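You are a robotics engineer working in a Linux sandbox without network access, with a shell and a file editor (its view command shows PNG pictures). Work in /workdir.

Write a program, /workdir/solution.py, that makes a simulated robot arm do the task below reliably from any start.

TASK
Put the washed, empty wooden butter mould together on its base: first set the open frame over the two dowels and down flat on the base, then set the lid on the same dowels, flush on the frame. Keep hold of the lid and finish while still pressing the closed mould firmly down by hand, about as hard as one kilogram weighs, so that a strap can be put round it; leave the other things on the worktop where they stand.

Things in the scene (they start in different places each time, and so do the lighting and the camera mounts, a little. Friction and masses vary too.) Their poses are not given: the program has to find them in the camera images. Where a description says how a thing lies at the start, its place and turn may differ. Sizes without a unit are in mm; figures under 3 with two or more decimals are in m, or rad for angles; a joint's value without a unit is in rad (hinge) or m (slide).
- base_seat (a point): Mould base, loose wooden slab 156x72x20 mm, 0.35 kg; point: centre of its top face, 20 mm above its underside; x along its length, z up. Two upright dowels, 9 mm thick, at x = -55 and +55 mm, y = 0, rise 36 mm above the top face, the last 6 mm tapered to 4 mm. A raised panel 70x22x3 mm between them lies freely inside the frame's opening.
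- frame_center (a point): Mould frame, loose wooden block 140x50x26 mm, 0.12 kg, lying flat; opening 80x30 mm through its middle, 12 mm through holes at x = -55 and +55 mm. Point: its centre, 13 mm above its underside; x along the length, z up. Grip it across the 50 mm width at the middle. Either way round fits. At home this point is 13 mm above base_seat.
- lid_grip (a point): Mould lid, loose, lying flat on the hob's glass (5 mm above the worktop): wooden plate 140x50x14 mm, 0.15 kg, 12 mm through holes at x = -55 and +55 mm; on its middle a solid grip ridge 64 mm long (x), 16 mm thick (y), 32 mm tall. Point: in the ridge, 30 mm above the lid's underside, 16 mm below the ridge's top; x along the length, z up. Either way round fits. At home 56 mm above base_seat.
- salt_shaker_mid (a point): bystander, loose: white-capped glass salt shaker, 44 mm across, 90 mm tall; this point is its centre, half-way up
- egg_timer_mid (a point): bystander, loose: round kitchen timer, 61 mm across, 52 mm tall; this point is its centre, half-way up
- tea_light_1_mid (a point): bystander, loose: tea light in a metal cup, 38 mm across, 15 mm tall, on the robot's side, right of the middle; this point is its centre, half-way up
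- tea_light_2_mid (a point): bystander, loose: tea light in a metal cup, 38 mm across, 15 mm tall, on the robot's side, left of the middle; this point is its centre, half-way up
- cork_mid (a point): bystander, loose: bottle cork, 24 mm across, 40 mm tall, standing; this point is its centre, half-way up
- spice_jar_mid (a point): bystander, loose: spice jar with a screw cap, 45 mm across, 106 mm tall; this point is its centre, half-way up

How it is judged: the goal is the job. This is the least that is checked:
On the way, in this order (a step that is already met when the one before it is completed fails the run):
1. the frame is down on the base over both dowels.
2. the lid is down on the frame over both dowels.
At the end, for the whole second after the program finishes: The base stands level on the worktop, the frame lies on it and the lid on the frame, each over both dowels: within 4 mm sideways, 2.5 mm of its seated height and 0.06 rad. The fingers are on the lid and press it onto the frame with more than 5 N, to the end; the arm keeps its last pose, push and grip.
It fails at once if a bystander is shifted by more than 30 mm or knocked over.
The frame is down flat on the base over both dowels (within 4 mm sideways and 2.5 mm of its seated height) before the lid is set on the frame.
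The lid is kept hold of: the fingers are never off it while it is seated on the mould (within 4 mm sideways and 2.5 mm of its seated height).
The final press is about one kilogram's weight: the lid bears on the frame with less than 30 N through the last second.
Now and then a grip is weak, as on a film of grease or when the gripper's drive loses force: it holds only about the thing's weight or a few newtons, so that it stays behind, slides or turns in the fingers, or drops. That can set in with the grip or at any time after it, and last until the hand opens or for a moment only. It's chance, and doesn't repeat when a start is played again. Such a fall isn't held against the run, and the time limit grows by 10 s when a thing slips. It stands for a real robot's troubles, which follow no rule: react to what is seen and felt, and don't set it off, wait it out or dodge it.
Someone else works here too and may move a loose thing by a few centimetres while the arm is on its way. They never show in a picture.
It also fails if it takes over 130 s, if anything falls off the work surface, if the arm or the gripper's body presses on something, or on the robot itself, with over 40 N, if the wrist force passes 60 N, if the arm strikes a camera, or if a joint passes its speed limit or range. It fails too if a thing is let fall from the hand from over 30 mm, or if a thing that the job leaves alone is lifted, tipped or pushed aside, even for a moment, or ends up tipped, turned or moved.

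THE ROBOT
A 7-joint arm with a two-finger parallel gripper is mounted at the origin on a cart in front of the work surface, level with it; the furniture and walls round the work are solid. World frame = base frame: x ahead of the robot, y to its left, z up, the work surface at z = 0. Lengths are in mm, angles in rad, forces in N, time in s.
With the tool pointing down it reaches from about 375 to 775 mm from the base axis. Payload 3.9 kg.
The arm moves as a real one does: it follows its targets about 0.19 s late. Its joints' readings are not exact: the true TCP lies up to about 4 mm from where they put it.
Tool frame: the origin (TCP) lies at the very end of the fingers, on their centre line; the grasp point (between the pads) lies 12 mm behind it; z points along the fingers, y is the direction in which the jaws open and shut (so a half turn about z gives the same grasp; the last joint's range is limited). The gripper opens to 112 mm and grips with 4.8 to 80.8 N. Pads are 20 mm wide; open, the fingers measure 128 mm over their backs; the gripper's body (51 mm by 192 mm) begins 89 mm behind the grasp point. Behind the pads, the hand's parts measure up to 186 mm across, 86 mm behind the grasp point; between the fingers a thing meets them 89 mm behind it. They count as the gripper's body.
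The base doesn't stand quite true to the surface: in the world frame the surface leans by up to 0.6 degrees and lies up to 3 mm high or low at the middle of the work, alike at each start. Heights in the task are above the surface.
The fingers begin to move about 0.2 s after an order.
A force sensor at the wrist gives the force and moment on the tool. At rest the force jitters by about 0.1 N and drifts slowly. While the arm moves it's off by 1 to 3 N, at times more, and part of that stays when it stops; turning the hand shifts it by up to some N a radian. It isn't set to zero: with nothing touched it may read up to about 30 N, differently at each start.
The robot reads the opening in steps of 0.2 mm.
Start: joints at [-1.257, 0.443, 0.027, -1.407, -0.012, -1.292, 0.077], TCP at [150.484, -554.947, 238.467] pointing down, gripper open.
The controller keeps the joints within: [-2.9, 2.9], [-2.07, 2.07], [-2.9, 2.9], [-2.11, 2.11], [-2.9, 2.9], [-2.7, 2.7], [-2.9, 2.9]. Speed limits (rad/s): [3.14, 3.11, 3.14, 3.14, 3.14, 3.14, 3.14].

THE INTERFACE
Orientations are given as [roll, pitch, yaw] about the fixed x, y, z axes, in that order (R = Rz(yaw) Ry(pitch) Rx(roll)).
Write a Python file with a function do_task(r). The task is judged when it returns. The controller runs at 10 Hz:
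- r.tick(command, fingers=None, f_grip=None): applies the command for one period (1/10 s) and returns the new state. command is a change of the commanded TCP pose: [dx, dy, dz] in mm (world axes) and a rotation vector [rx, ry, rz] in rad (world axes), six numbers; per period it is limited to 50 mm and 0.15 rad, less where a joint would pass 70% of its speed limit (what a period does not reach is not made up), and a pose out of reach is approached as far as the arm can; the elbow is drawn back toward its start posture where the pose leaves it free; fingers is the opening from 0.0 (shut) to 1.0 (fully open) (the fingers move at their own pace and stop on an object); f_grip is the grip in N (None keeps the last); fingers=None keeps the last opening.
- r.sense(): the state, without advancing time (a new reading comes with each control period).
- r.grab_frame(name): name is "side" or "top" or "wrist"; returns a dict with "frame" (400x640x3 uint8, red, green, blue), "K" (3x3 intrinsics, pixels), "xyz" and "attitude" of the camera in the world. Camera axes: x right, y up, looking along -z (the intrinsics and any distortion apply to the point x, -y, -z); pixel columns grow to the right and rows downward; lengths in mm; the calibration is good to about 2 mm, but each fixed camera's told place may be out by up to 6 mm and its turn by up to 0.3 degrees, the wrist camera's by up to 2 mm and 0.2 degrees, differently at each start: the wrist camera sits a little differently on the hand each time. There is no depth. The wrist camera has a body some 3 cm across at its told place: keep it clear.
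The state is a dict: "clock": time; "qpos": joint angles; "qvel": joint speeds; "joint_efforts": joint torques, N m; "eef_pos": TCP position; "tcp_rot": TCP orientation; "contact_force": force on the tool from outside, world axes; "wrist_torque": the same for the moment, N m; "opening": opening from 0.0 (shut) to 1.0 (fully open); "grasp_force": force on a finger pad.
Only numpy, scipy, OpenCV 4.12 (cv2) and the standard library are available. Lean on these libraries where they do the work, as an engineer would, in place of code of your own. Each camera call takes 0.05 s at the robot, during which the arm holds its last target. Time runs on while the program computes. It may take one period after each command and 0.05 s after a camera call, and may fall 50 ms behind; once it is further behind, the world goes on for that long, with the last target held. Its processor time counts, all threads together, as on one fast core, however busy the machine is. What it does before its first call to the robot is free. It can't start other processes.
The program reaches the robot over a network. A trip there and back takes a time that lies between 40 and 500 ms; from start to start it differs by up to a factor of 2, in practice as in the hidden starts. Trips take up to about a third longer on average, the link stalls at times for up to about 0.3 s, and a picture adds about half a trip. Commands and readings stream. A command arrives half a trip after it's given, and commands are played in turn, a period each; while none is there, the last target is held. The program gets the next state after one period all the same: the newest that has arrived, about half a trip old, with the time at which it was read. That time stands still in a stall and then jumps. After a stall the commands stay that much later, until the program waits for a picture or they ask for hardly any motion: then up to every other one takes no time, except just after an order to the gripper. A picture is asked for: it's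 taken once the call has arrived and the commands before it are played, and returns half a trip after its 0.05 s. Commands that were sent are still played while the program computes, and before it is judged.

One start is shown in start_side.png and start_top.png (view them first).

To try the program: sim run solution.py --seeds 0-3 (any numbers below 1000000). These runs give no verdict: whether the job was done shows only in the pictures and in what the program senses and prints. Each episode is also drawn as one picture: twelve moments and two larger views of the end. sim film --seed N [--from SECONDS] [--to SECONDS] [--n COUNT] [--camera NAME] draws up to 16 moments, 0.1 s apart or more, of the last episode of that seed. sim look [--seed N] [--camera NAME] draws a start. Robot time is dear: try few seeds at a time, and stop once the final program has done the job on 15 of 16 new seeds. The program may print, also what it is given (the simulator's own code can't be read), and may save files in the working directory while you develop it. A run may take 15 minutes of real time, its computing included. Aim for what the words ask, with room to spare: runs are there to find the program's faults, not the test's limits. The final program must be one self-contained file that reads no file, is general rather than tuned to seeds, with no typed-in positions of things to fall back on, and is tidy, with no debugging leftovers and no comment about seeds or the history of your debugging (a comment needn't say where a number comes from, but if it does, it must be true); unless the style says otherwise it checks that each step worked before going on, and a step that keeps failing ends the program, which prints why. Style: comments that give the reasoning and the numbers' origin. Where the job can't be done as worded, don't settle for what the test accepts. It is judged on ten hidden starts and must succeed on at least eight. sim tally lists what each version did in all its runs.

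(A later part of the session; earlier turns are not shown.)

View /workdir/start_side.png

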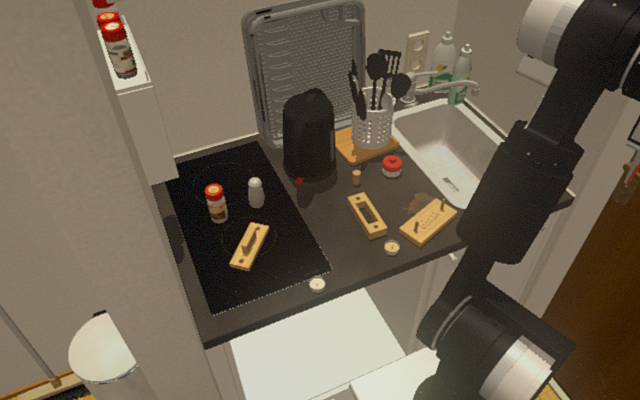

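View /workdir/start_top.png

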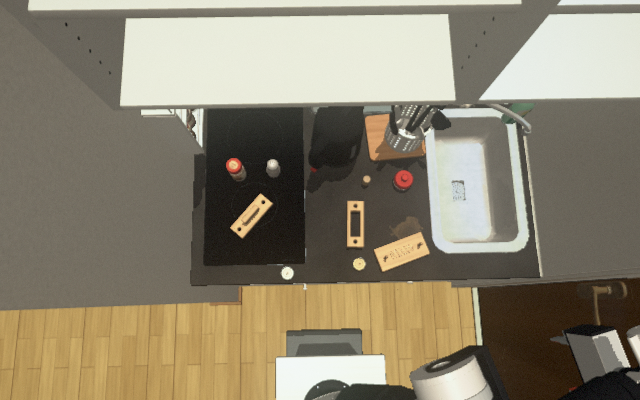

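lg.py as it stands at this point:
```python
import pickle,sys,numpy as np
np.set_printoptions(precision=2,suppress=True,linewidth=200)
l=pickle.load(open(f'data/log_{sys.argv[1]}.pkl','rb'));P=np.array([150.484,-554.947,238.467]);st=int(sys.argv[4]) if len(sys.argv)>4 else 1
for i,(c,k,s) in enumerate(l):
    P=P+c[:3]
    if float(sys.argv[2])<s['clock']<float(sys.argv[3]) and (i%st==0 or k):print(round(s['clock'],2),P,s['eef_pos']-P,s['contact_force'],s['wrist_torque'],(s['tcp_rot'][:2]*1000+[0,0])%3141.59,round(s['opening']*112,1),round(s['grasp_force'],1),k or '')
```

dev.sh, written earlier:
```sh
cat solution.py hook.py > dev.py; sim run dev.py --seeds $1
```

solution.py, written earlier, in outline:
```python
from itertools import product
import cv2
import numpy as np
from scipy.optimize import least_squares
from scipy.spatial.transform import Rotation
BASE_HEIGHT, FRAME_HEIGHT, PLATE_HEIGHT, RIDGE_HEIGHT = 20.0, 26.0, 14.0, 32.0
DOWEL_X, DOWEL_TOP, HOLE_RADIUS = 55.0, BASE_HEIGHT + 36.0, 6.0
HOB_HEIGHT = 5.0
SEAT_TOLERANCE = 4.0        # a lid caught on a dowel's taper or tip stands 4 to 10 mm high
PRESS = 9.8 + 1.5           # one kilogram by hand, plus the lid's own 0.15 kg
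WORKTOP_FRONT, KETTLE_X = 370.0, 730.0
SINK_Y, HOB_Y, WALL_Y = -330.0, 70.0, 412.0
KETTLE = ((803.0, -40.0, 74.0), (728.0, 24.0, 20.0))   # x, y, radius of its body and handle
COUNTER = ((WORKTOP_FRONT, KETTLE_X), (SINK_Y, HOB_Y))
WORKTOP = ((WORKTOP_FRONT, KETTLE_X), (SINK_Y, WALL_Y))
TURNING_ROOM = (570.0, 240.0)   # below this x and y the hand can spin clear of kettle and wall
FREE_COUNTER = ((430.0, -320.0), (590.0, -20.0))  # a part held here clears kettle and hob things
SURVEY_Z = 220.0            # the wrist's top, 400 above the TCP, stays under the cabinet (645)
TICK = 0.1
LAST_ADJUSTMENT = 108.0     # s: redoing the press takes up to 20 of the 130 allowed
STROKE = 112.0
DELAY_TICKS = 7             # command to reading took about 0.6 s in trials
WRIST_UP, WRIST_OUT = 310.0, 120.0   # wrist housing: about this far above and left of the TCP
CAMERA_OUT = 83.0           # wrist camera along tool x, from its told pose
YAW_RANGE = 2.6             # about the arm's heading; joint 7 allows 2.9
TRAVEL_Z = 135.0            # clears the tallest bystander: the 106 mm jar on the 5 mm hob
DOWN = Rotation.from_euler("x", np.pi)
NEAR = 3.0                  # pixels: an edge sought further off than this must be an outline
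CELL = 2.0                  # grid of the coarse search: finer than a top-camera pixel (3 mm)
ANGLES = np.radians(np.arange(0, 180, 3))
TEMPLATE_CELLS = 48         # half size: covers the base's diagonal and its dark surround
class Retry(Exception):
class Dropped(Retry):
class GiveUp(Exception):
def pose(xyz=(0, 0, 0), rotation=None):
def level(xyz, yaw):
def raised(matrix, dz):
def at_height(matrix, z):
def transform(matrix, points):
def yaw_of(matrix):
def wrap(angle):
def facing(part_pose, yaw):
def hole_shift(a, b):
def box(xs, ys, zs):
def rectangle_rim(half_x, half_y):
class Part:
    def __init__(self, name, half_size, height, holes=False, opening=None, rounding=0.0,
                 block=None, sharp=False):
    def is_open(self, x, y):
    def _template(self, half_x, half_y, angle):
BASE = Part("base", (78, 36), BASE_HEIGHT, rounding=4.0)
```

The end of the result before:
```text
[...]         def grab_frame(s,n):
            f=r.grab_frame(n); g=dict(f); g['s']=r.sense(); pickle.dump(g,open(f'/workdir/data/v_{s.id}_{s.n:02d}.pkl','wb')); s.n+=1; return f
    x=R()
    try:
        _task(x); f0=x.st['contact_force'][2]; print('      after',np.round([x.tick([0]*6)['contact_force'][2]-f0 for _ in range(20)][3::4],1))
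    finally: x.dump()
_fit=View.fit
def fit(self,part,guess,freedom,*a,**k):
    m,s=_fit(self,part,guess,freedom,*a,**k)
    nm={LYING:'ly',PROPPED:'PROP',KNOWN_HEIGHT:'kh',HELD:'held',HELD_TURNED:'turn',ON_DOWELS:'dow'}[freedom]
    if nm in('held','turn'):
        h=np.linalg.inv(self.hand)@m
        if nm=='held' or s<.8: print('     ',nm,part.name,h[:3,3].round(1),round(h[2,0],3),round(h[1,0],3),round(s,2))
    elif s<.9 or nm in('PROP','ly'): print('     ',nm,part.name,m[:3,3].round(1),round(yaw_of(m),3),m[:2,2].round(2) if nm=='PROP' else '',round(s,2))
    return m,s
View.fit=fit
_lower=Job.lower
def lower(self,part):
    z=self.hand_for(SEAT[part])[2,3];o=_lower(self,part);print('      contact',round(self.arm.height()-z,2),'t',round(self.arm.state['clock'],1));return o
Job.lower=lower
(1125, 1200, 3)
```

```bash
cd /workdir && bash dev.sh 102
```

```text
seed 102: ran (73.49 s, 0.14 s of it while the program computed)
  peaks (forces smoothed over 0.04 s; joint_speed as a share of its limit): {'wrist_N': 27.11, 'joint_speed': 0.5}; upsets: ['mould_frame was moved 26 mm at 3.6 s']
  printed:
    ID e3ab
          ly frame [483.  -50.3 -23.2] 0.386  0.12
          ly frame [462.3 -44.   -1.9] 0.381  1.0
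          ly frame [462.4 -43.5  -2.3] 0.38  0.99
          held frame [-0.1 -1.   7.3] 0.0 -0.002 0.98
          held frame [-0.2 -1.   7.6] 0.0 -0.002 0.98
          contact 0.66 t 25.9
      29.4 s  the frame is in place
          ly lid [509.  248.8   5.6] -2.087  1.0
          ly lid [509.4 249.1   4. ] -2.086  1.0
          held lid [-0.1 -1.  16.2] -0.001 -0.002 1.0
          held lid [-0.2 -1.  16.5] -0.001 -0.002 1.0
          contact 0.32 t 66.4
      69.9 s  the lid bears 13.4 N, -0.2 mm off its expected height
      69.9 s  the lid is in place
          after [-0.1  0.1  0.1 -0.1 -0. ]
seed 102 drawn, picture: /workdir/pics/film_44_102.png
1 run
```

```bash
cd /workdir && python3 - <<'E'
import pickle,numpy as np
l=pickle.load(open('data/log_e3ab.pkl','rb'))
F=np.array([s['contact_force'] for c,k,s in l]);t=np.array([s['clock'] for c,k,s in l])
d=np.linalg.norm(F-F[0],axis=1)
print([(round(a,1),round(b,1)) for a,b in zip(t,d) if b>8 and a<66.5])
print(t[d.argmax()],d.max())
E
```

```text
[(np.float64(10.5), np.float64(9.8)), (np.float64(10.6), np.float64(11.7)), (np.float64(10.7), np.float64(12.2)), (np.float64(10.8), np.float64(9.6)), (np.float64(26.2), np.float64(8.3)), (np.float64(26.4), np.float64(9.2)), (np.float64(26.4), np.float64(9.2)), (np.float64(26.5), np.float64(9.8)), (np.float64(39.4), np.float64(8.8)), (np.float64(39.5), np.float64(10.4)), (np.float64(39.6), np.float64(12.4)), (np.float64(39.7), np.float64(13.2)), (np.float64(39.8), np.float64(14.8)), (np.float64(39.8), np.float64(14.8)), (np.float64(40.0), np.float64(15.7)), (np.float64(40.2), np.float64(16.2)), (np.float64(40.3), np.float64(17.3)), (np.float64(40.4), np.float64(17.4)), (np.float64(40.5), np.float64(17.2)), (np.float64(40.6), np.float64(17.3)), (np.float64(40.7), np.float64(22.3)), (np.float64(40.8), np.float64(25.7)), (np.float64(40.9), np.float64(27.6)), (np.float64(41.0), np.float64(22.9))]
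40.9167 27.647029551188847
```

```bash
cd /workdir && python3 lg.py e3ab 37 42.2; python3 lg.py e3ab 9.5 11.5
```

```text
37.02 [509.29 249.03  21.57] [-0.22 -0.15  6.08] [ 6.79 -5.11 -0.93] [-0.01 -0.03  0.04] [3141.3  3141.09] 32.0 0.0 
37.12 [509.29 249.03  21.57] [-0.22 -0.14  2.28] [ 6.93 -5.13 -1.34] [-0.01 -0.03  0.04] [3141.27 3140.99] 32.0 0.0 
37.22 [509.29 249.03  21.57] [-0.13 -0.09  0.83] [ 6.89 -4.76 -1.23] [-0.01 -0.02  0.05] [3141.41 3141.25] 32.0 0.0 
37.32 [509.29 249.03  21.57] [ 0.01 -0.01  0.37] [ 7.01 -4.83 -1.47] [-0.01 -0.03  0.04] [0.12 0.1 ] 32.0 0.0 
37.42 [509.29 249.03  21.57] [0.05 0.04 0.2 ] [ 7.18 -4.84 -1.27] [-0.   -0.04  0.05] [0.2  0.24] 32.0 0.0 
37.52 [509.29 249.03  21.37] [0.05 0.01 0.27] [ 6.97 -4.82 -1.33] [-0.   -0.02  0.04] [0.15 0.17] 32.0 0.0 
37.62 [509.29 249.03  21.17] [-0.02 -0.05  0.31] [ 7.14 -5.15 -1.22] [-0.01 -0.03  0.03] [   0.01 3141.56] 32.0 0.0 
37.72 [509.29 249.03  20.97] [-0.06 -0.05  0.41] [ 6.87 -5.01 -1.27] [ 0.01 -0.03  0.05] [3141.54 3141.42] 32.0 0.0 
37.83 [509.29 249.03  20.77] [-0.12 -0.1   0.47] [ 6.94 -5.19 -1.19] [-0.01 -0.03  0.04] [3141.4  3141.19] 32.0 0.0 
37.92 [509.29 249.03  20.57] [-0.12 -0.08  0.58] [ 6.92 -5.05 -1.24] [-0.01 -0.02  0.05] [3141.4  3141.18] 32.0 0.0 
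38.02 [509.29 249.03  20.37] [-0.11 -0.1   0.64] [ 6.9  -4.9  -1.09] [-0.   -0.03  0.05] [3141.39 3141.2 ] 32.0 0.0 
38.12 [509.29 249.03  20.17] [-0.11 -0.1   0.7 ] [ 7.07 -4.99 -1.25] [-0.   -0.03  0.04] [3141.42 3141.23] 32.0 0.0 
38.23 [509.29 249.03  19.97] [-0.09 -0.05  0.77] [ 7.14 -5.37 -1.23] [-0.01 -0.02  0.05] [3141.48 3141.35] 32.0 0.0 
38.32 [509.29 249.03  19.77] [-0.05 -0.03  0.86] [ 7.14 -5.16 -1.24] [-0.01 -0.03  0.05] [3141.57 3141.47] 32.0 0.0 
38.42 [509.29 249.03  19.57] [-0.05 -0.04  0.89] [ 6.97 -5.11 -1.26] [-0.02 -0.02  0.04] [3141.58 3141.55] 32.0 0.0 
38.52 [509.29 249.03  19.37] [0.01 0.   1.02] [ 6.95 -5.   -1.17] [-0.   -0.03  0.03] [0.1  0.14] 32.0 0.0 
38.62 [509.29 249.03  19.17] [0.04 0.02 1.08] [ 6.93 -5.22 -1.33] [-0.01 -0.02  0.04] [0.16 0.25] 32.0 0.0 
38.73 [509.29 249.03  18.97] [ 0.05 -0.02  1.16] [ 6.98 -5.27 -1.12] [-0.01 -0.02  0.04] [0.22 0.29] 32.0 0.0 
38.82 [509.29 249.03  18.77] [0.08 0.04 1.27] [ 7.05 -5.44 -1.29] [-0.01 -0.01  0.04] [0.27 0.47] 32.0 0.0 
38.92 [509.29 249.03  18.57] [0.14 0.09 1.35] [ 7.15 -5.08 -1.36] [-0.   -0.03  0.03] [0.38 0.66] 32.0 0.0 
39.02 [509.29 249.03  18.37] [0.17 0.08 1.43] [ 6.91 -5.28 -1.3 ] [-0.01 -0.03  0.04] [0.46 0.75] 32.0 0.0 
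39.12 [509.29 249.03  18.17] [0.21 0.14 1.57] [ 6.92 -5.12 -1.12] [-0.01 -0.03  0.05] [0.55 0.96] 32.0 0.0 
39.22 [509.29 249.03  17.97] [0.26 0.18 1.68] [ 7.07 -5.28 -0.91] [-0.   -0.03  0.04] [0.65 1.16] 32.0 0.0 
39.32 [509.29 249.03  17.77] [0.21 0.12 1.47] [ 7.05 -5.32 -0.67] [-0.01 -0.03  0.05] [0.52 0.86] 32.0 0.0 
39.42 [509.29 249.03  17.57] [0.24 0.07 1.53] [ 5.26 -5.02  7.64] [-0.06  0.22  0.03] [0.56 0.56] 32.0 4.2 
39.52 [509.29 249.03  19.12] [ 0.24  0.09 -0.03] [ 4.35 -5.41  9.03] [-0.13  0.37  0.01] [0.56 0.51] 32.0 5.0 
39.62 [509.29 249.03  19.12] [ 0.25  0.11 -0.05] [ 3.46 -5.59 10.84] [-0.21  0.57  0.01] [0.5  0.45] 32.0 5.8 {'fingers': 0.0, 'f_grip': 15.0}
39.73 [509.29 249.03  19.12] [ 0.3   0.11 -0.06] [ 3.21 -5.49 11.65] [-0.22  0.57  0.01] [0.54 0.39] 32.0 6.3 
39.79 [509.29 249.03  19.12] [ 0.32  0.11 -0.06] [ 2.68 -5.75 13.1 ] [-0.27  0.71  0.01] [0.57 0.38] 32.0 7.0 
39.79 [509.29 249.03  19.12] [ 0.32  0.11 -0.06] [ 2.68 -5.75 13.1 ] [-0.27  0.71  0.01] [0.57 0.38] 32.0 7.0 
40.02 [509.29 249.03  19.12] [ 0.45  0.1  -0.06] [ 3.15 -5.44 14.2 ] [-0.23  0.65  0.02] [0.75 0.32] 32.0 7.6 
40.12 [509.29 249.03  19.12] [ 1.25 -0.39 -0.05] [ 8.96 -6.18  6.19] [-0.27 -0.59  0.05] [2.45 0.63] 27.0 3.6 
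40.22 [509.29 249.03  19.12] [ 0.98  0.15 -0.08] [ 3.22 -3.67 14.65] [0.02 0.54 0.01] [1.79 0.89] 15.9 21.4 
40.33 [509.29 249.03  19.12] [ 0.96  0.17 -0.1 ] [ 4.25 -5.5  16.05] [-0.15  0.47  0.06] [1.72 0.86] 15.9 23.1 
40.42 [509.29 249.03  19.12] [ 1.    0.16 -0.09] [ 4.1  -5.36 16.1 ] [-0.14  0.48  0.08] [1.74 0.91] 15.9 23.0 
40.52 [509.29 249.03  21.31] [ 0.99  0.18 -2.28] [ 4.3  -5.46 15.99] [-0.14  0.49  0.09] [1.75 0.93] 15.9 23.0 
40.62 [509.29 249.03  26.62] [ 0.97  0.19 -7.58] [ 4.17 -5.41 16.01] [-0.15  0.47  0.12] [1.71 0.9 ] 15.9 23.0 
40.73 [509.29 249.03  31.92] [  0.99   0.17 -12.9 ] [ 2.25 -6.42 20.73] [-0.32  0.96  0.09] [1.66 0.78] 15.9 23.5 
40.82 [509.29 249.03  34.12] [  1.     0.2  -15.08] [ 0.74 -6.43 23.92] [-0.34  1.26  0.11] [1.54 0.85] 15.9 23.8 
40.92 [509.29 249.03  34.12] [  0.97   0.18 -15.11] [-0.36 -6.46 25.62] [-0.4   1.46  0.11] [1.45 0.71] 15.9 24.0 {'fingers': 0.0, 'f_grip': 20.0}
41.02 [509.29 249.03  34.12] [  0.97   0.19 -15.09] [ 4.11 -4.64 21.69] [0.04 0.44 0.1 ] [1.42 0.5 ] 15.9 23.6 
41.12 [509.29 249.03  34.12] [  0.29  -0.08 -14.92] [ 6.89 -4.36 -1.72] [ 0.07 -0.14  0.05] [   0.3  3140.63] 15.9 20.3 
41.23 [509.29 249.03  34.12] [ -2.46  -1.42 -12.05] [ 6.19 -5.21 -2.9 ] [-0.01 -0.02  0.04] [3137.66 3134.55] 15.9 24.6 
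41.91 [509.29 249.03  34.12] [-0.15 -0.06 -0.2 ] [ 7.13 -5.36 -2.66] [-0.01 -0.03  0.04] [3141.52 3141.46] 15.9 24.6 
42.01 [509.29 249.03  37.58] [-0.07 -0.04 -3.56] [ 7.   -5.41 -2.45] [-0.01 -0.02  0.05] [0.03 0.  ] 15.9 24.6 
42.11 [509.29 249.03  47.56] [ -0.04  -0.05 -13.5 ] [ 7.08 -5.21 -2.39] [-0.01 -0.03  0.04] [0.04 0.02] 15.9 24.6 
9.57 [462.31 -43.6    4.72] [ 1.81 -0.25 19.38] [ 7.29 -5.33 -1.08] [-0.03 -0.02 -0.05] [3140.61 3138.96] 66.1 0.0 {'fingers': 0.0, 'f_grip': 15.0}
9.68 [462.31 -43.6    4.72] [ 2.81 -0.16 13.31] [ 7.8  -5.19 -0.74] [-0.02 -0.05 -0.04] [3140.14 3137.78] 66.1 0.0 
9.78 [462.31 -43.6    4.72] [ 1.52 -0.06  7.15] [ 6.93 -5.32 -1.13] [-0.01 -0.01 -0.04] [3141.14 3140.05] 66.1 0.0 
9.88 [462.31 -43.6    4.72] [0.62 0.01 2.91] [ 7.16 -5.8  -1.01] [-0.02 -0.02 -0.05] [   0.12 3141.48] 66.1 0.0 
9.97 [462.31 -43.6    4.72] [ 0.33 -0.    0.98] [ 6.95 -5.05 -1.06] [-0.01 -0.03 -0.05] [0.14 0.15] 66.1 0.0 
10.07 [462.31 -43.6    4.72] [0.22 0.   0.41] [ 6.95 -5.03 -1.29] [-0.02 -0.02 -0.04] [   0.03 3141.51] 60.1 0.0 
10.18 [462.31 -43.6    4.72] [-0.02 -0.01  0.21] [ 7.5  -4.76  1.75] [-0.   -0.13 -0.05] [3141.57 3141.56] 50.0 15.0 
10.28 [462.31 -43.6    4.72] [-0.06 -0.03  0.22] [ 8.33 -5.26  3.76] [ 0.05 -0.29 -0.04] [3141.31 3141.09] 50.0 15.0 
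10.38 [462.31 -43.6    4.72] [-0.26 -0.05  0.19] [ 9.   -5.04  6.63] [ 0.09 -0.41 -0.05] [3141.2  3141.02] 50.0 15.0 
10.48 [462.31 -43.6    6.92] [-0.48 -0.05 -2.  ] [ 9.48 -4.92  8.42] [ 0.12 -0.49 -0.04] [3141.16 3141.01] 50.0 15.0 
10.58 [462.31 -43.6   12.22] [-0.74 -0.06 -7.34] [10.04 -4.9  10.18] [ 0.16 -0.57 -0.04] [3141.17 3141.12] 50.0 15.0 
10.68 [462.31 -43.6   17.53] [ -0.9   -0.07 -12.61] [ 9.59 -4.88 10.8 ] [ 0.16 -0.56 -0.05] [3141.11 3141.09] 50.0 15.0 
10.78 [462.31 -43.6   19.72] [ -0.92  -0.07 -14.82] [ 9.17 -4.96  8.32] [ 0.14 -0.43 -0.03] [3141.1  3141.03] 50.0 15.0 
10.88 [462.31 -43.6   19.72] [ -1.29  -0.05 -14.81] [ 7.72 -5.24  0.91] [ 0.01 -0.12 -0.05] [3141.33 3141.24] 50.0 15.0 {'fingers': 0.0, 'f_grip': 15.0}
10.97 [462.31 -43.6   19.72] [ -2.84   0.04 -14.42] [ 7.41 -5.36 -2.13] [-0.02 -0.01 -0.04] [1.77 4.33] 50.0 15.0 
11.07 [462.31 -43.6   19.72] [ -3.49   0.02 -11.74] [ 7.23 -5.18 -1.86] [-0.02 -0.02 -0.04] [3.39 8.4 ] 50.0 15.0 
11.18 [462.31 -43.6   19.72] [-1.94 -0.03 -6.18] [ 7.23 -5.02 -1.33] [-0.02 -0.03 -0.04] [2.04 5.26] 50.0 15.0
```

```bash
cd /workdir && sim run solution.py --seeds 104-109
```

```text
seed 104: stopped at 15.51 s: the arm or the gripper's body pressed on something with over 40 N (gripper body/arm wrist3 on kettle_c2) (15.51 s, 0.18 s of it while the program computed)
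  peaks (forces smoothed over 0.04 s; joint_speed as a share of its limit): {'wrist_N': 41.93, 'joint_speed': 0.2}
seed 105: ran (69.55 s, 0.17 s of it while the program computed)
  peaks (forces smoothed over 0.04 s; joint_speed as a share of its limit): {'wrist_N': 11.82, 'joint_speed': 0.44}; upsets: ['mould_frame was moved 29 mm at 3.6 s']
  printed:
      29.0 s  the frame is in place
      67.9 s  the lid bears 11.5 N, +0.3 mm off its expected height
      67.9 s  the lid is in place
seed 106: ran (73.38 s, 0.11 s of it while the program computed)
  peaks (forces smoothed over 0.04 s; joint_speed as a share of its limit): {'wrist_N': 13.54, 'joint_speed': 0.28}
  printed:
      31.7 s  the frame is in place
      71.7 s  the lid bears 14.5 N, +0.9 mm off its expected height
      71.7 s  the lid is in place
seed 107: ran (71.21 s, 0.1 s of it while the program computed)
  peaks (forces smoothed over 0.04 s; joint_speed as a share of its limit): {'wrist_N': 12.11, 'joint_speed': 0.18}
  printed:
      27.9 s  the frame is in place
      69.5 s  the lid bears 10.8 N, +0.3 mm off its expected height
      69.5 s  the lid is in place
seed 108: ran (82.37 s, 4.78 s of it while the program computed)
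  peaks (forces smoothed over 0.04 s; joint_speed as a share of its limit): {'wrist_N': 9.47, 'joint_speed': 0.23}; upsets: ['mould_frame was moved 27 mm at 3.4 s']
  printed:
      28.4 s  the frame is in place
      34.0 s  lid: the lid was not where expected
      45.5 s  lid: the lid was not where expected
      55.8 s  lid: the lid was not where expected
      67.3 s  lid: the lid was not where expected
      77.7 s  lid: the lid was not where expected
    Stopped: the lid could not be put in place in five tries
seed 109: ran (76.02 s, 0.15 s of it while the program computed)
  peaks (forces smoothed over 0.04 s; joint_speed as a share of its limit): {'wrist_N': 15.72, 'joint_speed': 0.55}
  printed:
      29.9 s  the frame is in place
      74.2 s  the lid bears 12.3 N, -0.1 mm off its expected height
      74.2 s  the lid is in place
seed 104 drawn, picture: /workdir/pics/film_50_104.png
seed 105 drawn, picture: /workdir/pics/film_50_105.png
seed 106 drawn, picture: /workdir/pics/film_50_106.png
seed 107 drawn, picture: /workdir/pics/film_50_107.png
seed 108 drawn, picture: /workdir/pics/film_50_108.png
seed 109 drawn, picture: /workdir/pics/film_50_109.png
6 run
```

View /workdir/pics/film_50_104.png

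View /workdir/pics/film_50_108.png

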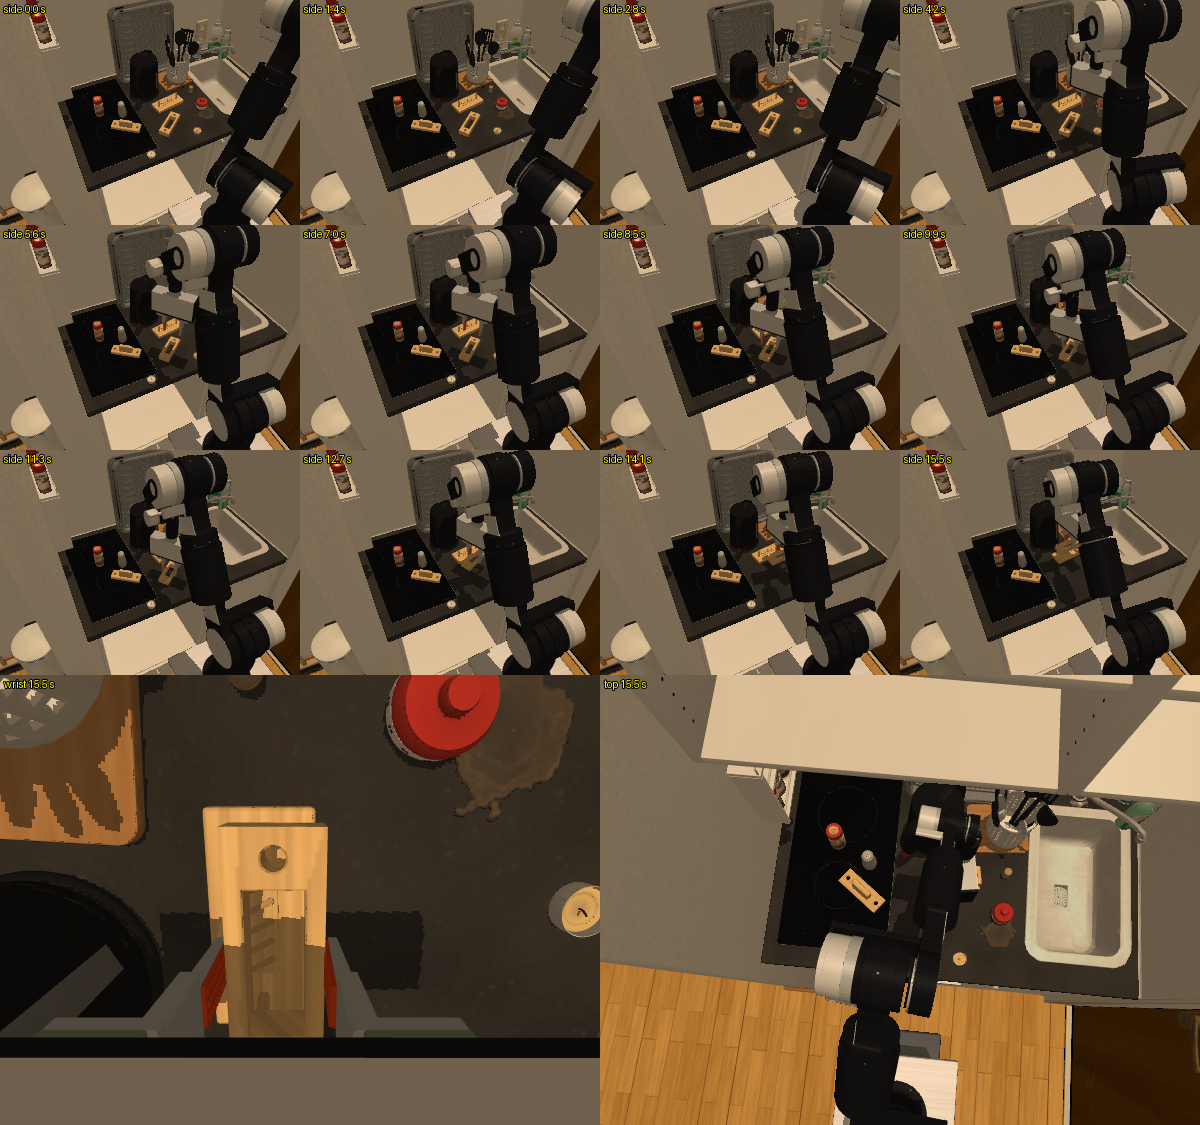

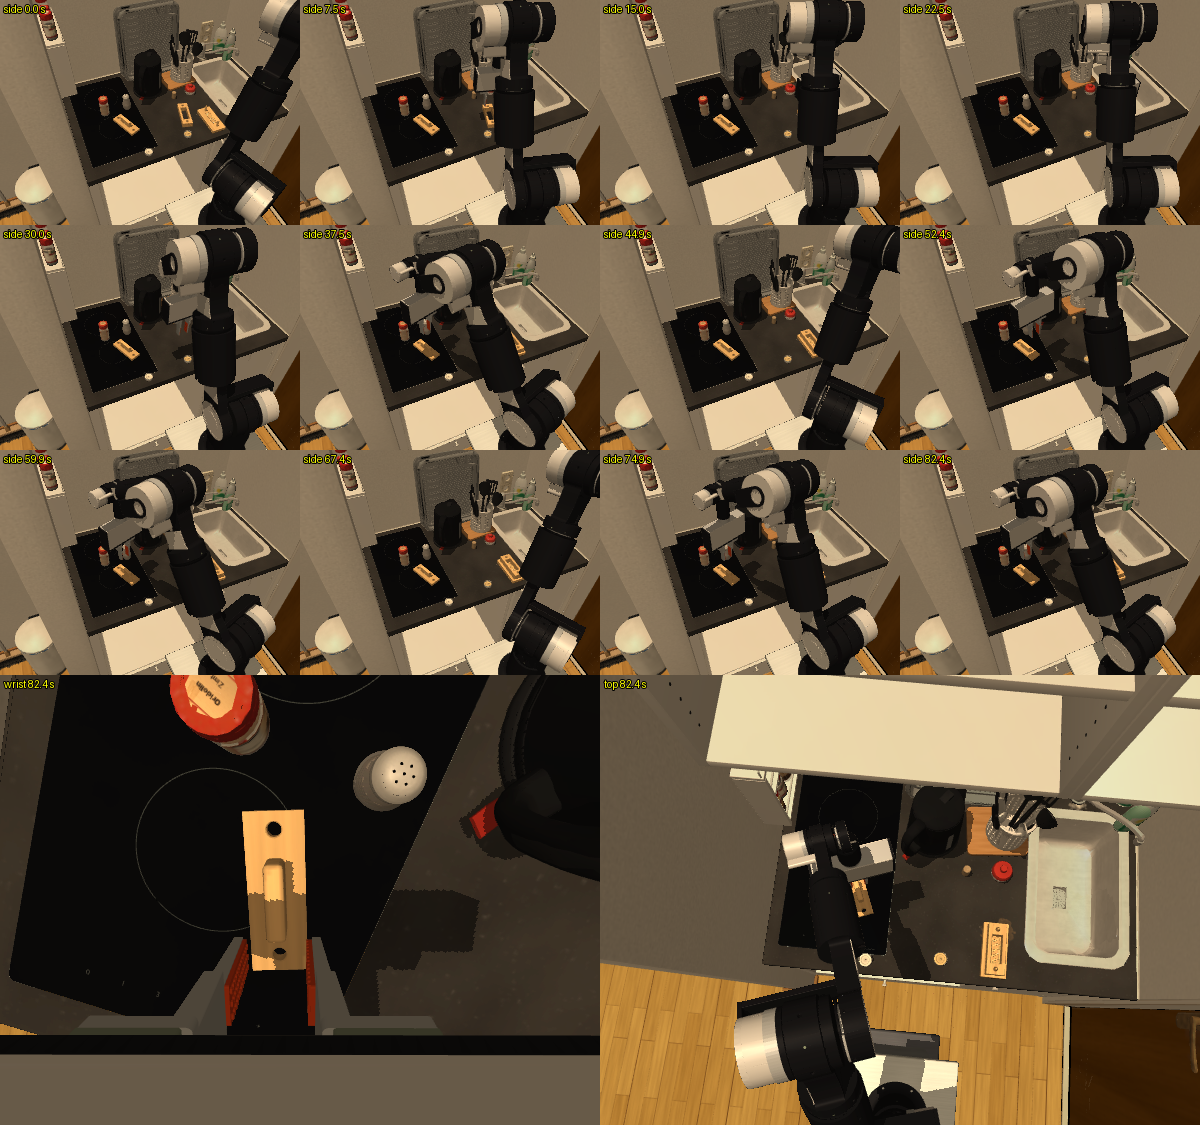

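```bash
cd /workdir && bash dev.sh 104,108 2>&1 | head -70; ls; ls data | sed 's/_[0-9]*.pkl//' | sort -u | wc -l
```

```text
seed 104: stopped at 15.47 s: the arm or the gripper's body pressed on something with over 40 N (gripper body/arm wrist3 on kettle_c2) (15.47 s, 0.16 s of it while the program computed)
  peaks (forces smoothed over 0.04 s; joint_speed as a share of its limit): {'wrist_N': 41.44, 'joint_speed': 0.2}
  printed:
    ID 5f03
          ly frame [517.4 -39.    0.2] -0.895  0.98
          ly frame [517.7 -38.9  -0.2] -0.895  1.0
          held frame [ 0.1 -1.3  6.9] 0.0 0.0 1.0
          kh base [643.5 -99.2  -0.2] -1.407  0.0
          held frame [ 0.1 -1.3  6.9] 0.0 0.0 1.0
seed 108: ran (83.87 s, 4.23 s of it while the program computed)
  peaks (forces smoothed over 0.04 s; joint_speed as a share of its limit): {'wrist_N': 9.48, 'joint_speed': 0.23}; upsets: ['mould_frame was moved 27 mm at 3.4 s']
  printed:
    ID 40ec
          ly frame [ 547.5 -133.1   27.6] -0.422  0.08
          ly frame [ 524.7 -149.    -1.3] -0.264  1.0
          ly frame [ 524.7 -149.    -1.6] -0.262  1.0
          held frame [ 0.2 -1.1  7.1] 0.0 0.001 1.0
          held frame [ 0.2 -1.1  7.1] 0.0 0.001 0.98
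          contact -0.16 t 25.1
      28.4 s  the frame is in place
          ly lid [591.9 166.9   7.4] 0.396  0.35
          ly lid [584.5 180.6   6.4] 0.679  0.08
          ly lid [570.9 172.8   5.4] 0.721  0.02
          ly lid [599.5 187.1  -5.4] 0.71  0.07
          ly lid [591.9 166.9   7.4] 0.397  0.36
          ly lid [571.  200.7   2.3] 0.594  0.06
          ly lid [568.4 168.1   4.7] 0.433  0.02
          ly lid [600.9 187.1  -2.4] 0.707  0.08
          PROP lid [591.5 167.    9.2] 0.391 [-0.05 -0.06] 0.37
          PROP lid [592.1 166.6  10.5] 0.393 [-0.07 -0.02] 0.36
          PROP lid [581.1 160.7  18.5] 0.394 [0.01 0.09] 0.06
          PROP lid [602.4 172.5  13. ] 0.373 [-0.1 -0.2] 0.22
          PROP lid [590.8 166.3  -0.3] 0.424 [0.09 0.19] 0.3
          PROP lid [579.6 195.1   6.3] 0.404 [ 0.02 -0.  ] 0.04
          PROP lid [570.4 162.2  11.4] 0.694 [ 0.02 -0.03] 0.08
          PROP lid [610.4 175.6  19.7] 0.409 [ 0.12 -0.13] 0.12
          ly lid [591.8 167.1   9.9] 0.391  0.75
          ly lid [591.8 167.1   9.8] 0.391  0.75
          ly lid [591.8 167.1   9.8] 0.391  0.75
          ly lid [599.  169.8  13.4] 0.389  0.31
          ly lid [593.9 157.9   4.8] 0.217  0.19
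          ly lid [579.5 195.6   8. ] 0.396  0.08
          ly lid [560.1 154.   11.4] 0.391  0.13
          ly lid [612.1 175.3  12.6] 0.388  0.24
          PROP lid [591.8 167.5  12.8] 0.385 [-0.06 -0.07] 0.73
          PROP lid [591.8 167.5  12.8] 0.385 [-0.05 -0.07] 0.73
          PROP lid [582.  163.3  12.2] 0.384 [-0.08 -0.06] 0.15
          PROP lid [605.8 167.6  34.7] 0.388 [-0.37  0.5 ] 0.36
          PROP lid [595.3 159.9  15.6] 0.196 [ 0.01 -0.38] 0.33
          PROP lid [585.7 178.1   2.6] 0.206 [0.12 0.61] 0.13
          PROP lid [562.8 154.2  12.5] 0.384 [-0.11  0.02] 0.14
          PROP lid [612.5 175.2  14.9] 0.384 [-0.08 -0.02] 0.28
      34.0 s  lid: the lid was not where expected
          ly lid [591.7 167.    7. ] 0.397  0.47
          ly lid [584.6 181.3   6.8] 0.67  0.09
          ly lid [569.  173.4   6.6] 0.699  0.02
          ly lid [598.2 186.5  -8.5] 0.722  0.05
          ly lid [591.7 167.    7. ] 0.397  0.48
          ly lid [571.6 202.5   4.7] 0.581  0.05
          ly lid [573.5 159.2   8.3] 0.398  0.12
          ly lid [600.3 187.1  -3.8] 0.716  0.05
          PROP lid [591.2 167.8   8.9] 0.39 [-0.03 -0.1 ] 0.47
          PROP lid [591.3 168.3   8.6] 0.386 [-0.   -0.13] 0.45
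          PROP lid [584.7 142.3  19. ] 0.243 [ 0.01 -0.14] 0.02
          PROP lid [600.5 174.1  19.3] 0.388 [ 0.01 -0.32] 0.26
          PROP lid [591.2 167.7   8.8] 0.39 [-0.03 -0.09] 0.47
          PROP lid [579.8 194.3   5.8] 0.407 [-0.01  0.04] 0.07
          PROP lid [576.1 160.1   7.6] 0.388 [-0.11 -0.02] 0.11
          PROP lid [607.1 183.3  12.2] 0.562 [ 0.15 -0.16] 0.1
          ly lid [591.7 167.    8.9] 0.396  0.51
a.py
a2.py
d0_3887837.pkl
d0_3888777.pkl
data
dev.py
dev.sh
exp.py
g.py
g2.py
hook.py
lg.py
lj.py
m.png
m0.png
m1.png
m2.png
m3.png
m4.png
ma.png
mb.png
mont.py
old
p0.py
p1.py
pics
solution.py
start_side.png
start_top.png
t1.py
t2.py
t3.py
t4.py
t5.py
t6.py
t7.py
viz.py
47
```

```bash
cd /workdir && cat viz.py; cat t7.py; cat mont.py; ls data/*40ec* data/*5f03*; python3 lg.py 5f03 13.5 16; sim look --help
```

```text
from t3 import *
def draw(fn,items,box=(170,90,450,330),k=3):
    v=V(fn);im=pickle.load(open(f'data/{fn}.pkl','rb'))['frame'][box[1]:box[3],box[0]:box[2],::-1]
    im=cv2.resize(im,None,fx=k,fy=k,interpolation=cv2.INTER_CUBIC)
    for part,m,hid,bd in items:
        pts,px,n,ol,sg,so=v._visible_edges(part,m,hid,bd);off,fd=v._find_edges(px,n,ol,part.upper[pts],2)
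        for p,o,g in zip(px,ol,fd&(abs(off)<2.5*sg)&(so|~ol)):
            cv2.circle(im,tuple(np.rint((p-box[:2]+.5)*k-.5).astype(int)),1,((0,200,0) if o else (255,0,0)) if g else (0,0,255),-1)
    return im
if __name__=='__main__':
    ims=[]
    for a,b in(('v_4bae_08','v_4bae_09'),('v_f591_09','v_f591_10')):
        v=V(a);ih=pose((0,0,8),DOWN);hid=v.cover(v.hand@ih,FRAME.slab);m,_=v.search(BASE,0,COUNTER,hid);print(m[:3,3]);m,su=v.fit(BASE,m,LYING,hid);print(m[:3,3],su)
        bd=v.cover(m,BASE.slab);g,su=v.fit(FRAME,v.hand@ih,GRIPPED,backdrop=bd);ih=np.linalg.inv(v.hand)@g;print(ih[:3,3],su)
        i1=draw(a,[(BASE,m,hid,None),(FRAME,g,False,bd)],(130,90,410,330))
        v=V(b);bd=v.cover(m,BASE.slab);hid=v.cover(v.hand@ih,FRAME.slab)
        g,su=v.fit(FRAME,v.hand@ih,GRIPPED,backdrop=bd,reaches=(1.5,));print((np.linalg.inv(v.hand)@g)[:3,3],su)
        m,su=v.fit(BASE,m,KNOWN_HEIGHT,hid);print(m[:3,3],su)
        ims.append(np.hstack([i1,draw(b,[(BASE,m,hid,None),(FRAME,v.hand@ih,False,bd)])]))
    cv2.imwrite('m.png',np.vstack(ims))
from viz import *
for fn in ('v_8370_11','v_8370_13','v_8370_15','v_8370_06'):
    v=V(fn);hid=v.cover(v.hand@pose((.6,-.6,14.7),DOWN),LID.outer) if fn[-1]!='6' else False
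    m=level((494.9,-205.5,-.1),1.728)
    for d in (0,10,21):
        r,s=v.search(FRAMED_BASE,0,m[:2,3:]+d+(-80,80),hid);e=np.linalg.inv(m)@facing(r,1.7);f,su=v.fit(FRAMED_BASE,facing(r,1.7),KNOWN_HEIGHT,hid);f=np.linalg.inv(m)@f;print(fn,e[:2,3],round(yaw_of(e),3),round(s,2),f[:2,3],round(yaw_of(f),3),su)
import pickle,cv2,numpy as np,glob,os,sys
fs=sorted(glob.glob(sys.argv[1]),key=os.path.getmtime)
ims=[cv2.putText(pickle.load(open(k,'rb'))['frame'][...,::-1].copy(),os.path.basename(k)[:-4],(5,390),0,.8,(0,255,0),2) for k in fs]
for j in range(0,len(ims),9):
    g=ims[j:j+9]
    while len(g)%3: g.append(ims[0]*0)
    cv2.imwrite(f'm{j//9}.png',np.vstack([np.hstack(g[i:i+3]) for i in range(0,len(g),3)]))
print(len(ims))
data/log_40ec.pkl
data/log_5f03.pkl
data/v_40ec_00.pkl
data/v_40ec_01.pkl
data/v_40ec_02.pkl
data/v_40ec_03.pkl
data/v_40ec_04.pkl
data/v_40ec_05.pkl
data/v_40ec_06.pkl
data/v_40ec_07.pkl
data/v_40ec_08.pkl
data/v_40ec_09.pkl
data/v_40ec_10.pkl
data/v_40ec_11.pkl
data/v_40ec_12.pkl
data/v_40ec_13.pkl
data/v_40ec_14.pkl
data/v_40ec_15.pkl
data/v_40ec_16.pkl
data/v_40ec_17.pkl
data/v_40ec_18.pkl
data/v_5f03_00.pkl
data/v_5f03_01.pkl
data/v_5f03_02.pkl
data/v_5f03_03.pkl
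data/v_5f03_04.pkl
13.82 [ 548.91 -116.98   74.77] [ 0.17 -0.05 -0.09] [ 1.22 -5.14  4.73] [0.07 0.09 0.05] [3141.35    0.27] 50.0 15.0 
13.93 [ 548.91 -116.98   74.77] [ 0.01 -0.01 -0.27] [ 1.49 -5.14  4.44] [0.07 0.08 0.06] [3141.08    0.16] 50.0 15.0 
14.12 [ 552.09 -116.38   74.77] [-3.25 -0.59 -0.36] [ 1.49 -5.03  5.  ] [0.07 0.08 0.06] [3140.95    0.04] 50.0 15.0 
14.21 [ 561.26 -114.67   74.77] [-12.5   -2.31  -0.49] [ 1.31 -5.07  4.95] [0.07 0.08 0.06] [3140.67    0.  ] 50.0 15.0 
14.31 [ 575.31 -112.05   74.77] [-26.68  -4.9   -0.79] [ 1.2  -4.96  5.  ] [0.08 0.07 0.06] [3140.14    0.16] 50.0 15.0 
14.41 [ 592.55 -108.83   74.77] [-43.95  -8.06  -1.05] [ 1.33 -5.07  4.6 ] [0.07 0.09 0.06] [3139.78    0.37] 50.0 15.0 
14.51 [ 610.89 -105.41   74.77] [-62.1  -11.29  -1.2 ] [ 1.02 -5.51  4.84] [0.06 0.09 0.06] [3139.52    0.29] 50.0 15.0 
14.62 [ 628.12 -102.2    74.77] [-73.97 -13.8    0.25] [ 0.7  -5.51  5.81] [0.05 0.16 0.07] [   2.02 3140.57] 50.0 15.0 
14.71 [642.17 -99.57  74.77] [-78.52 -14.87   1.28] [-0.96 -4.98  4.98] [0.07 0.14 0.07] [   3.23 3140.26] 50.0 15.0 
14.82 [651.34 -97.86  74.77] [-72.94 -13.84   1.05] [ 1.02 -4.43  4.48] [0.06 0.12 0.06] [   3.   3140.39] 50.0 15.0 
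14.92 [654.52 -97.27  74.77] [-59.9  -11.31   0.85] [ 0.94 -5.14  4.43] [0.06 0.1  0.06] [   2.76 3140.55] 50.0 15.0 
15.01 [654.52 -97.27  72.27] [-44.18  -8.28   3.15] [ 0.59 -4.15  4.62] [0.07 0.07 0.07] [   2.66 3140.66] 50.0 15.0 
15.12 [654.52 -97.27  69.77] [-26.81  -4.92   5.34] [ 2.09 -5.41  4.08] [0.08 0.04 0.06] [   2.61 3140.83] 50.0 15.0 
15.22 [654.52 -97.27  69.77] [-13.95  -2.33   4.98] [ 2.08 -5.33  4.72] [0.09 0.03 0.05] [   2.58 3141.11] 50.0 15.0 
usage: sim look [-h] [--seed SEED] [--camera CAMERA]

options:
  -h, --help       show this help message and exit
  --seed SEED
  --camera CAMERA
```

```bash
cd /workdir && cat > u1.py <<'E'
from solution import *
import pickle
np.set_printoptions(precision=3,suppress=True,linewidth=200)
def V(fn):
    g=pickle.load(open(f'data/{fn}.pkl','rb'));s=g['s']
    return View(g,pose(s['eef_pos'],Rotation.from_euler('xyz',s['tcp_rot'])),s['opening']*112)
def draw(fn,items,box=(170,90,450,330),k=3):
    v=V(fn);im=pickle.load(open(f'data/{fn}.pkl','rb'))['frame'][box[1]:box[3],box[0]:box[2],::-1]
    im=cv2.resize(im,None,fx=k,fy=k,interpolation=cv2.INTER_CUBIC)
    for part,m,hid,bd in items:
        pts,px,n,ol,sg,so=v._visible_edges(part,m,hid,bd);off,fd=v._find_edges(px,n,ol,part.upper[pts],2)
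        for p,o,g in zip(px,ol,fd&(abs(off)<2.5*sg)&(so|~ol)):
            cv2.circle(im,tuple(np.rint((p-box[:2]+.5)*k-.5).astype(int)),1,((0,200,0) if o else (255,0,0)) if g else (0,0,255),-1)
    return im
if __name__=='__main__':
  ims=[]
  for fn in ('v_40ec_07','v_40ec_08'):
    v=V(fn);print(v.hand[:3,3])
    m,s=v.fit(LID,level((591.8,167,5),.393),LYING);print(m[:3,3],yaw_of(m),s)
    ims.append(draw(fn,[(LID,m,False,None)],(230,80,390,300),5))
  cv2.imwrite('m.png',np.hstack(ims))
E
python3 u1.py
```

View /workdir/m.png

```text
[592.19  158.147 135.274]
[591.908 166.879   7.222] 0.3961069949648859 0.37037037037037035
[591.748 158.584 219.532]
[591.794 167.114   9.762] 0.3908240096183254 0.7605633802816901
```

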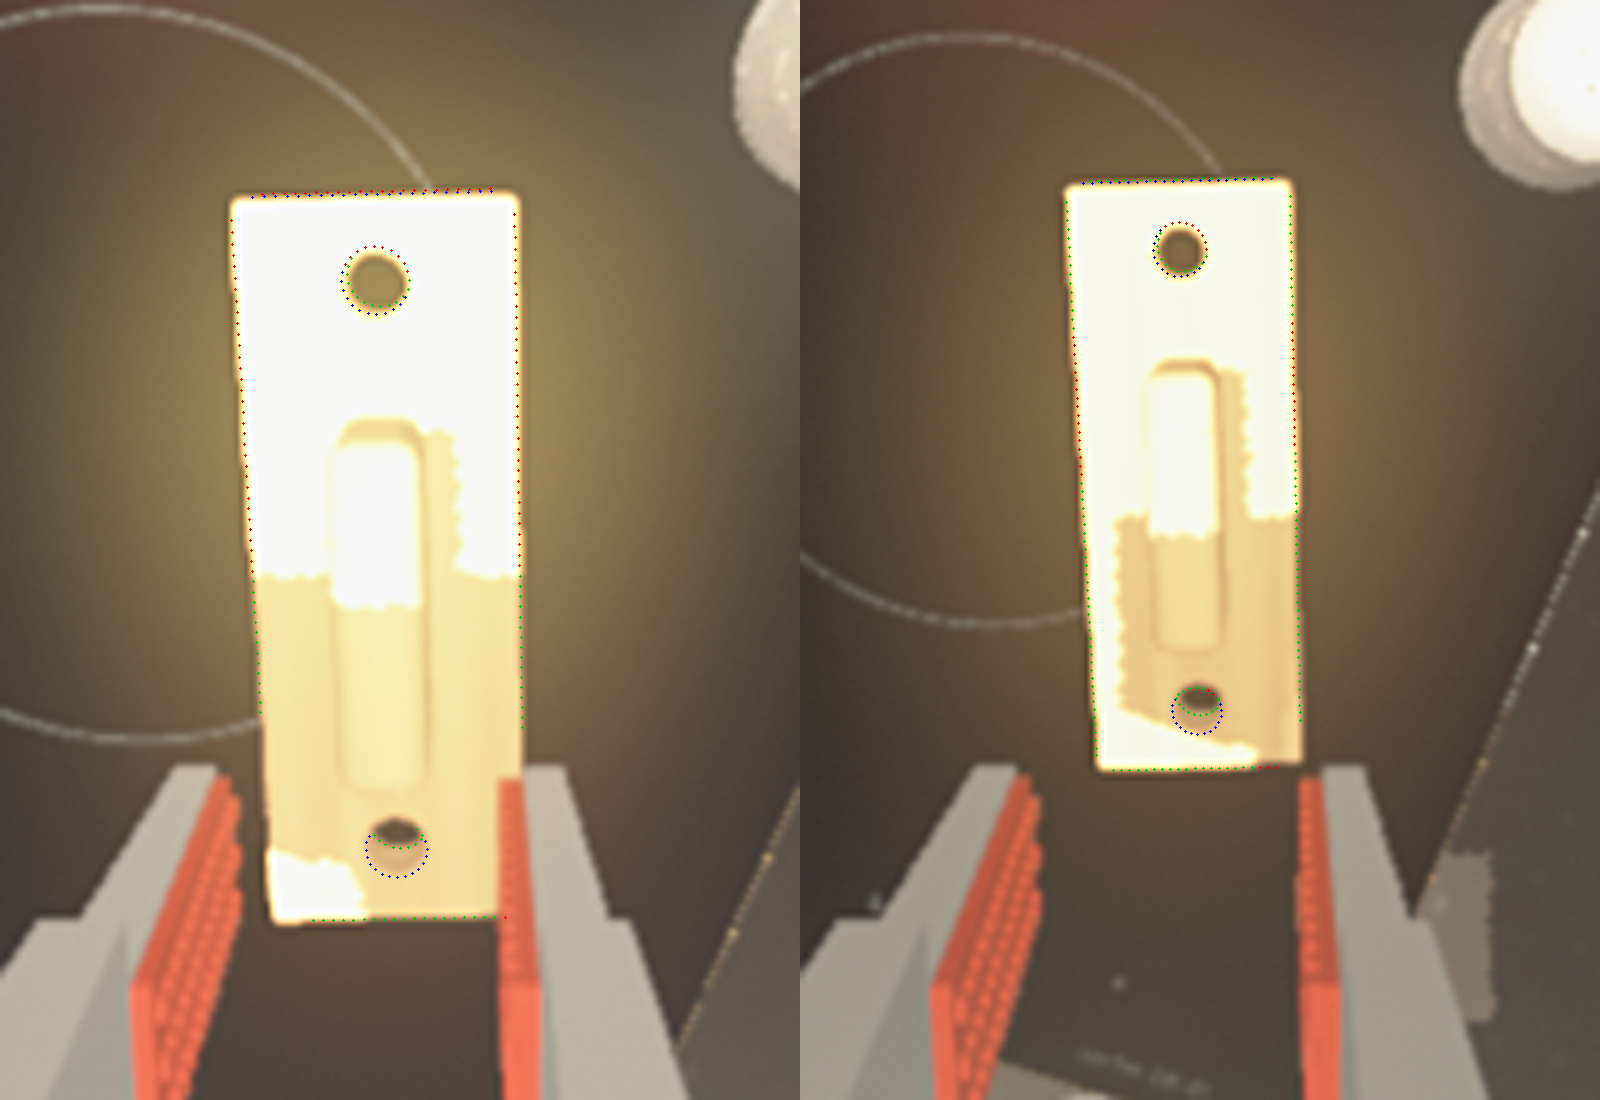

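```bash
cd /workdir && cat > u2.py <<'E'
from solution import *
import pickle,glob
seen=[]
for f in sorted(glob.glob('data/v_*_00.pkl')):
    g=pickle.load(open(f,'rb'))
    if g['xyz'][2]<700: continue
    v=View(g);taken=False;row=[]
    for p in (BASE,FRAME,LID):
        z,a=(5,WORKTOP) if p is LID else (0,COUNTER)
        m,s=v.search(p,z,a,taken);taken=taken|v.cover(m,p.slab,1);row+=[m[0,3],m[1,3],np.degrees(yaw_of(m)),s]
        if p is BASE:
            x,y,_=transform(m,box((-26,0,26),(-96,96),(0,))).T
            cl=min((np.hypot(x-a,y-b)-r).min() for a,b,r in KETTLE)
    if any(abs(np.array(row[:2])-r[:2]).max()<3 for r in seen):continue
    seen.append(np.array(row));print(f[7:11],np.round(row,2).tolist(),'clear',round(cl))
E
python3 u2.py; time sim look --seed 104 --camera top
```

```text
0caa [420.0, -200.0, 90.0, 0.93, 500.0, -86.0, 138.0, 0.82, 532.0, 190.0, 138.0, 0.82] clear 243
2ff8 [614.0, -224.0, 18.0, 0.8, 630.0, -50.0, 66.0, 0.79, 494.0, 264.0, 90.0, 0.86] clear 138
40ec [462.0, -242.0, 0.0, 0.83, 540.0, -136.0, 165.0, 0.75, 592.0, 158.0, 21.0, 0.83] clear 258
5f03 [644.0, -102.0, 99.0, 0.84, 508.0, -42.0, 129.0, 0.76, 584.0, 152.0, 54.0, 0.81] clear -3
df31 [520.0, 2.0, 3.0, 0.9, 530.0, -144.0, 96.0, 0.79, 526.0, 278.0, 60.0, 0.82] clear 182
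e3ab [560.0, -188.0, 138.0, 0.85, 490.0, -52.0, 21.0, 0.77, 516.0, 252.0, 60.0, 0.79] clear 111
ebe1 [450.0, -108.0, 54.0, 0.86, 540.0, -190.0, 66.0, 0.72, 562.0, 214.0, 96.0, 0.78] clear 206
picture: /workdir/pics/look_41.png

real	0m1.244s
user	0m0.034s
sys	0m0.004s
```

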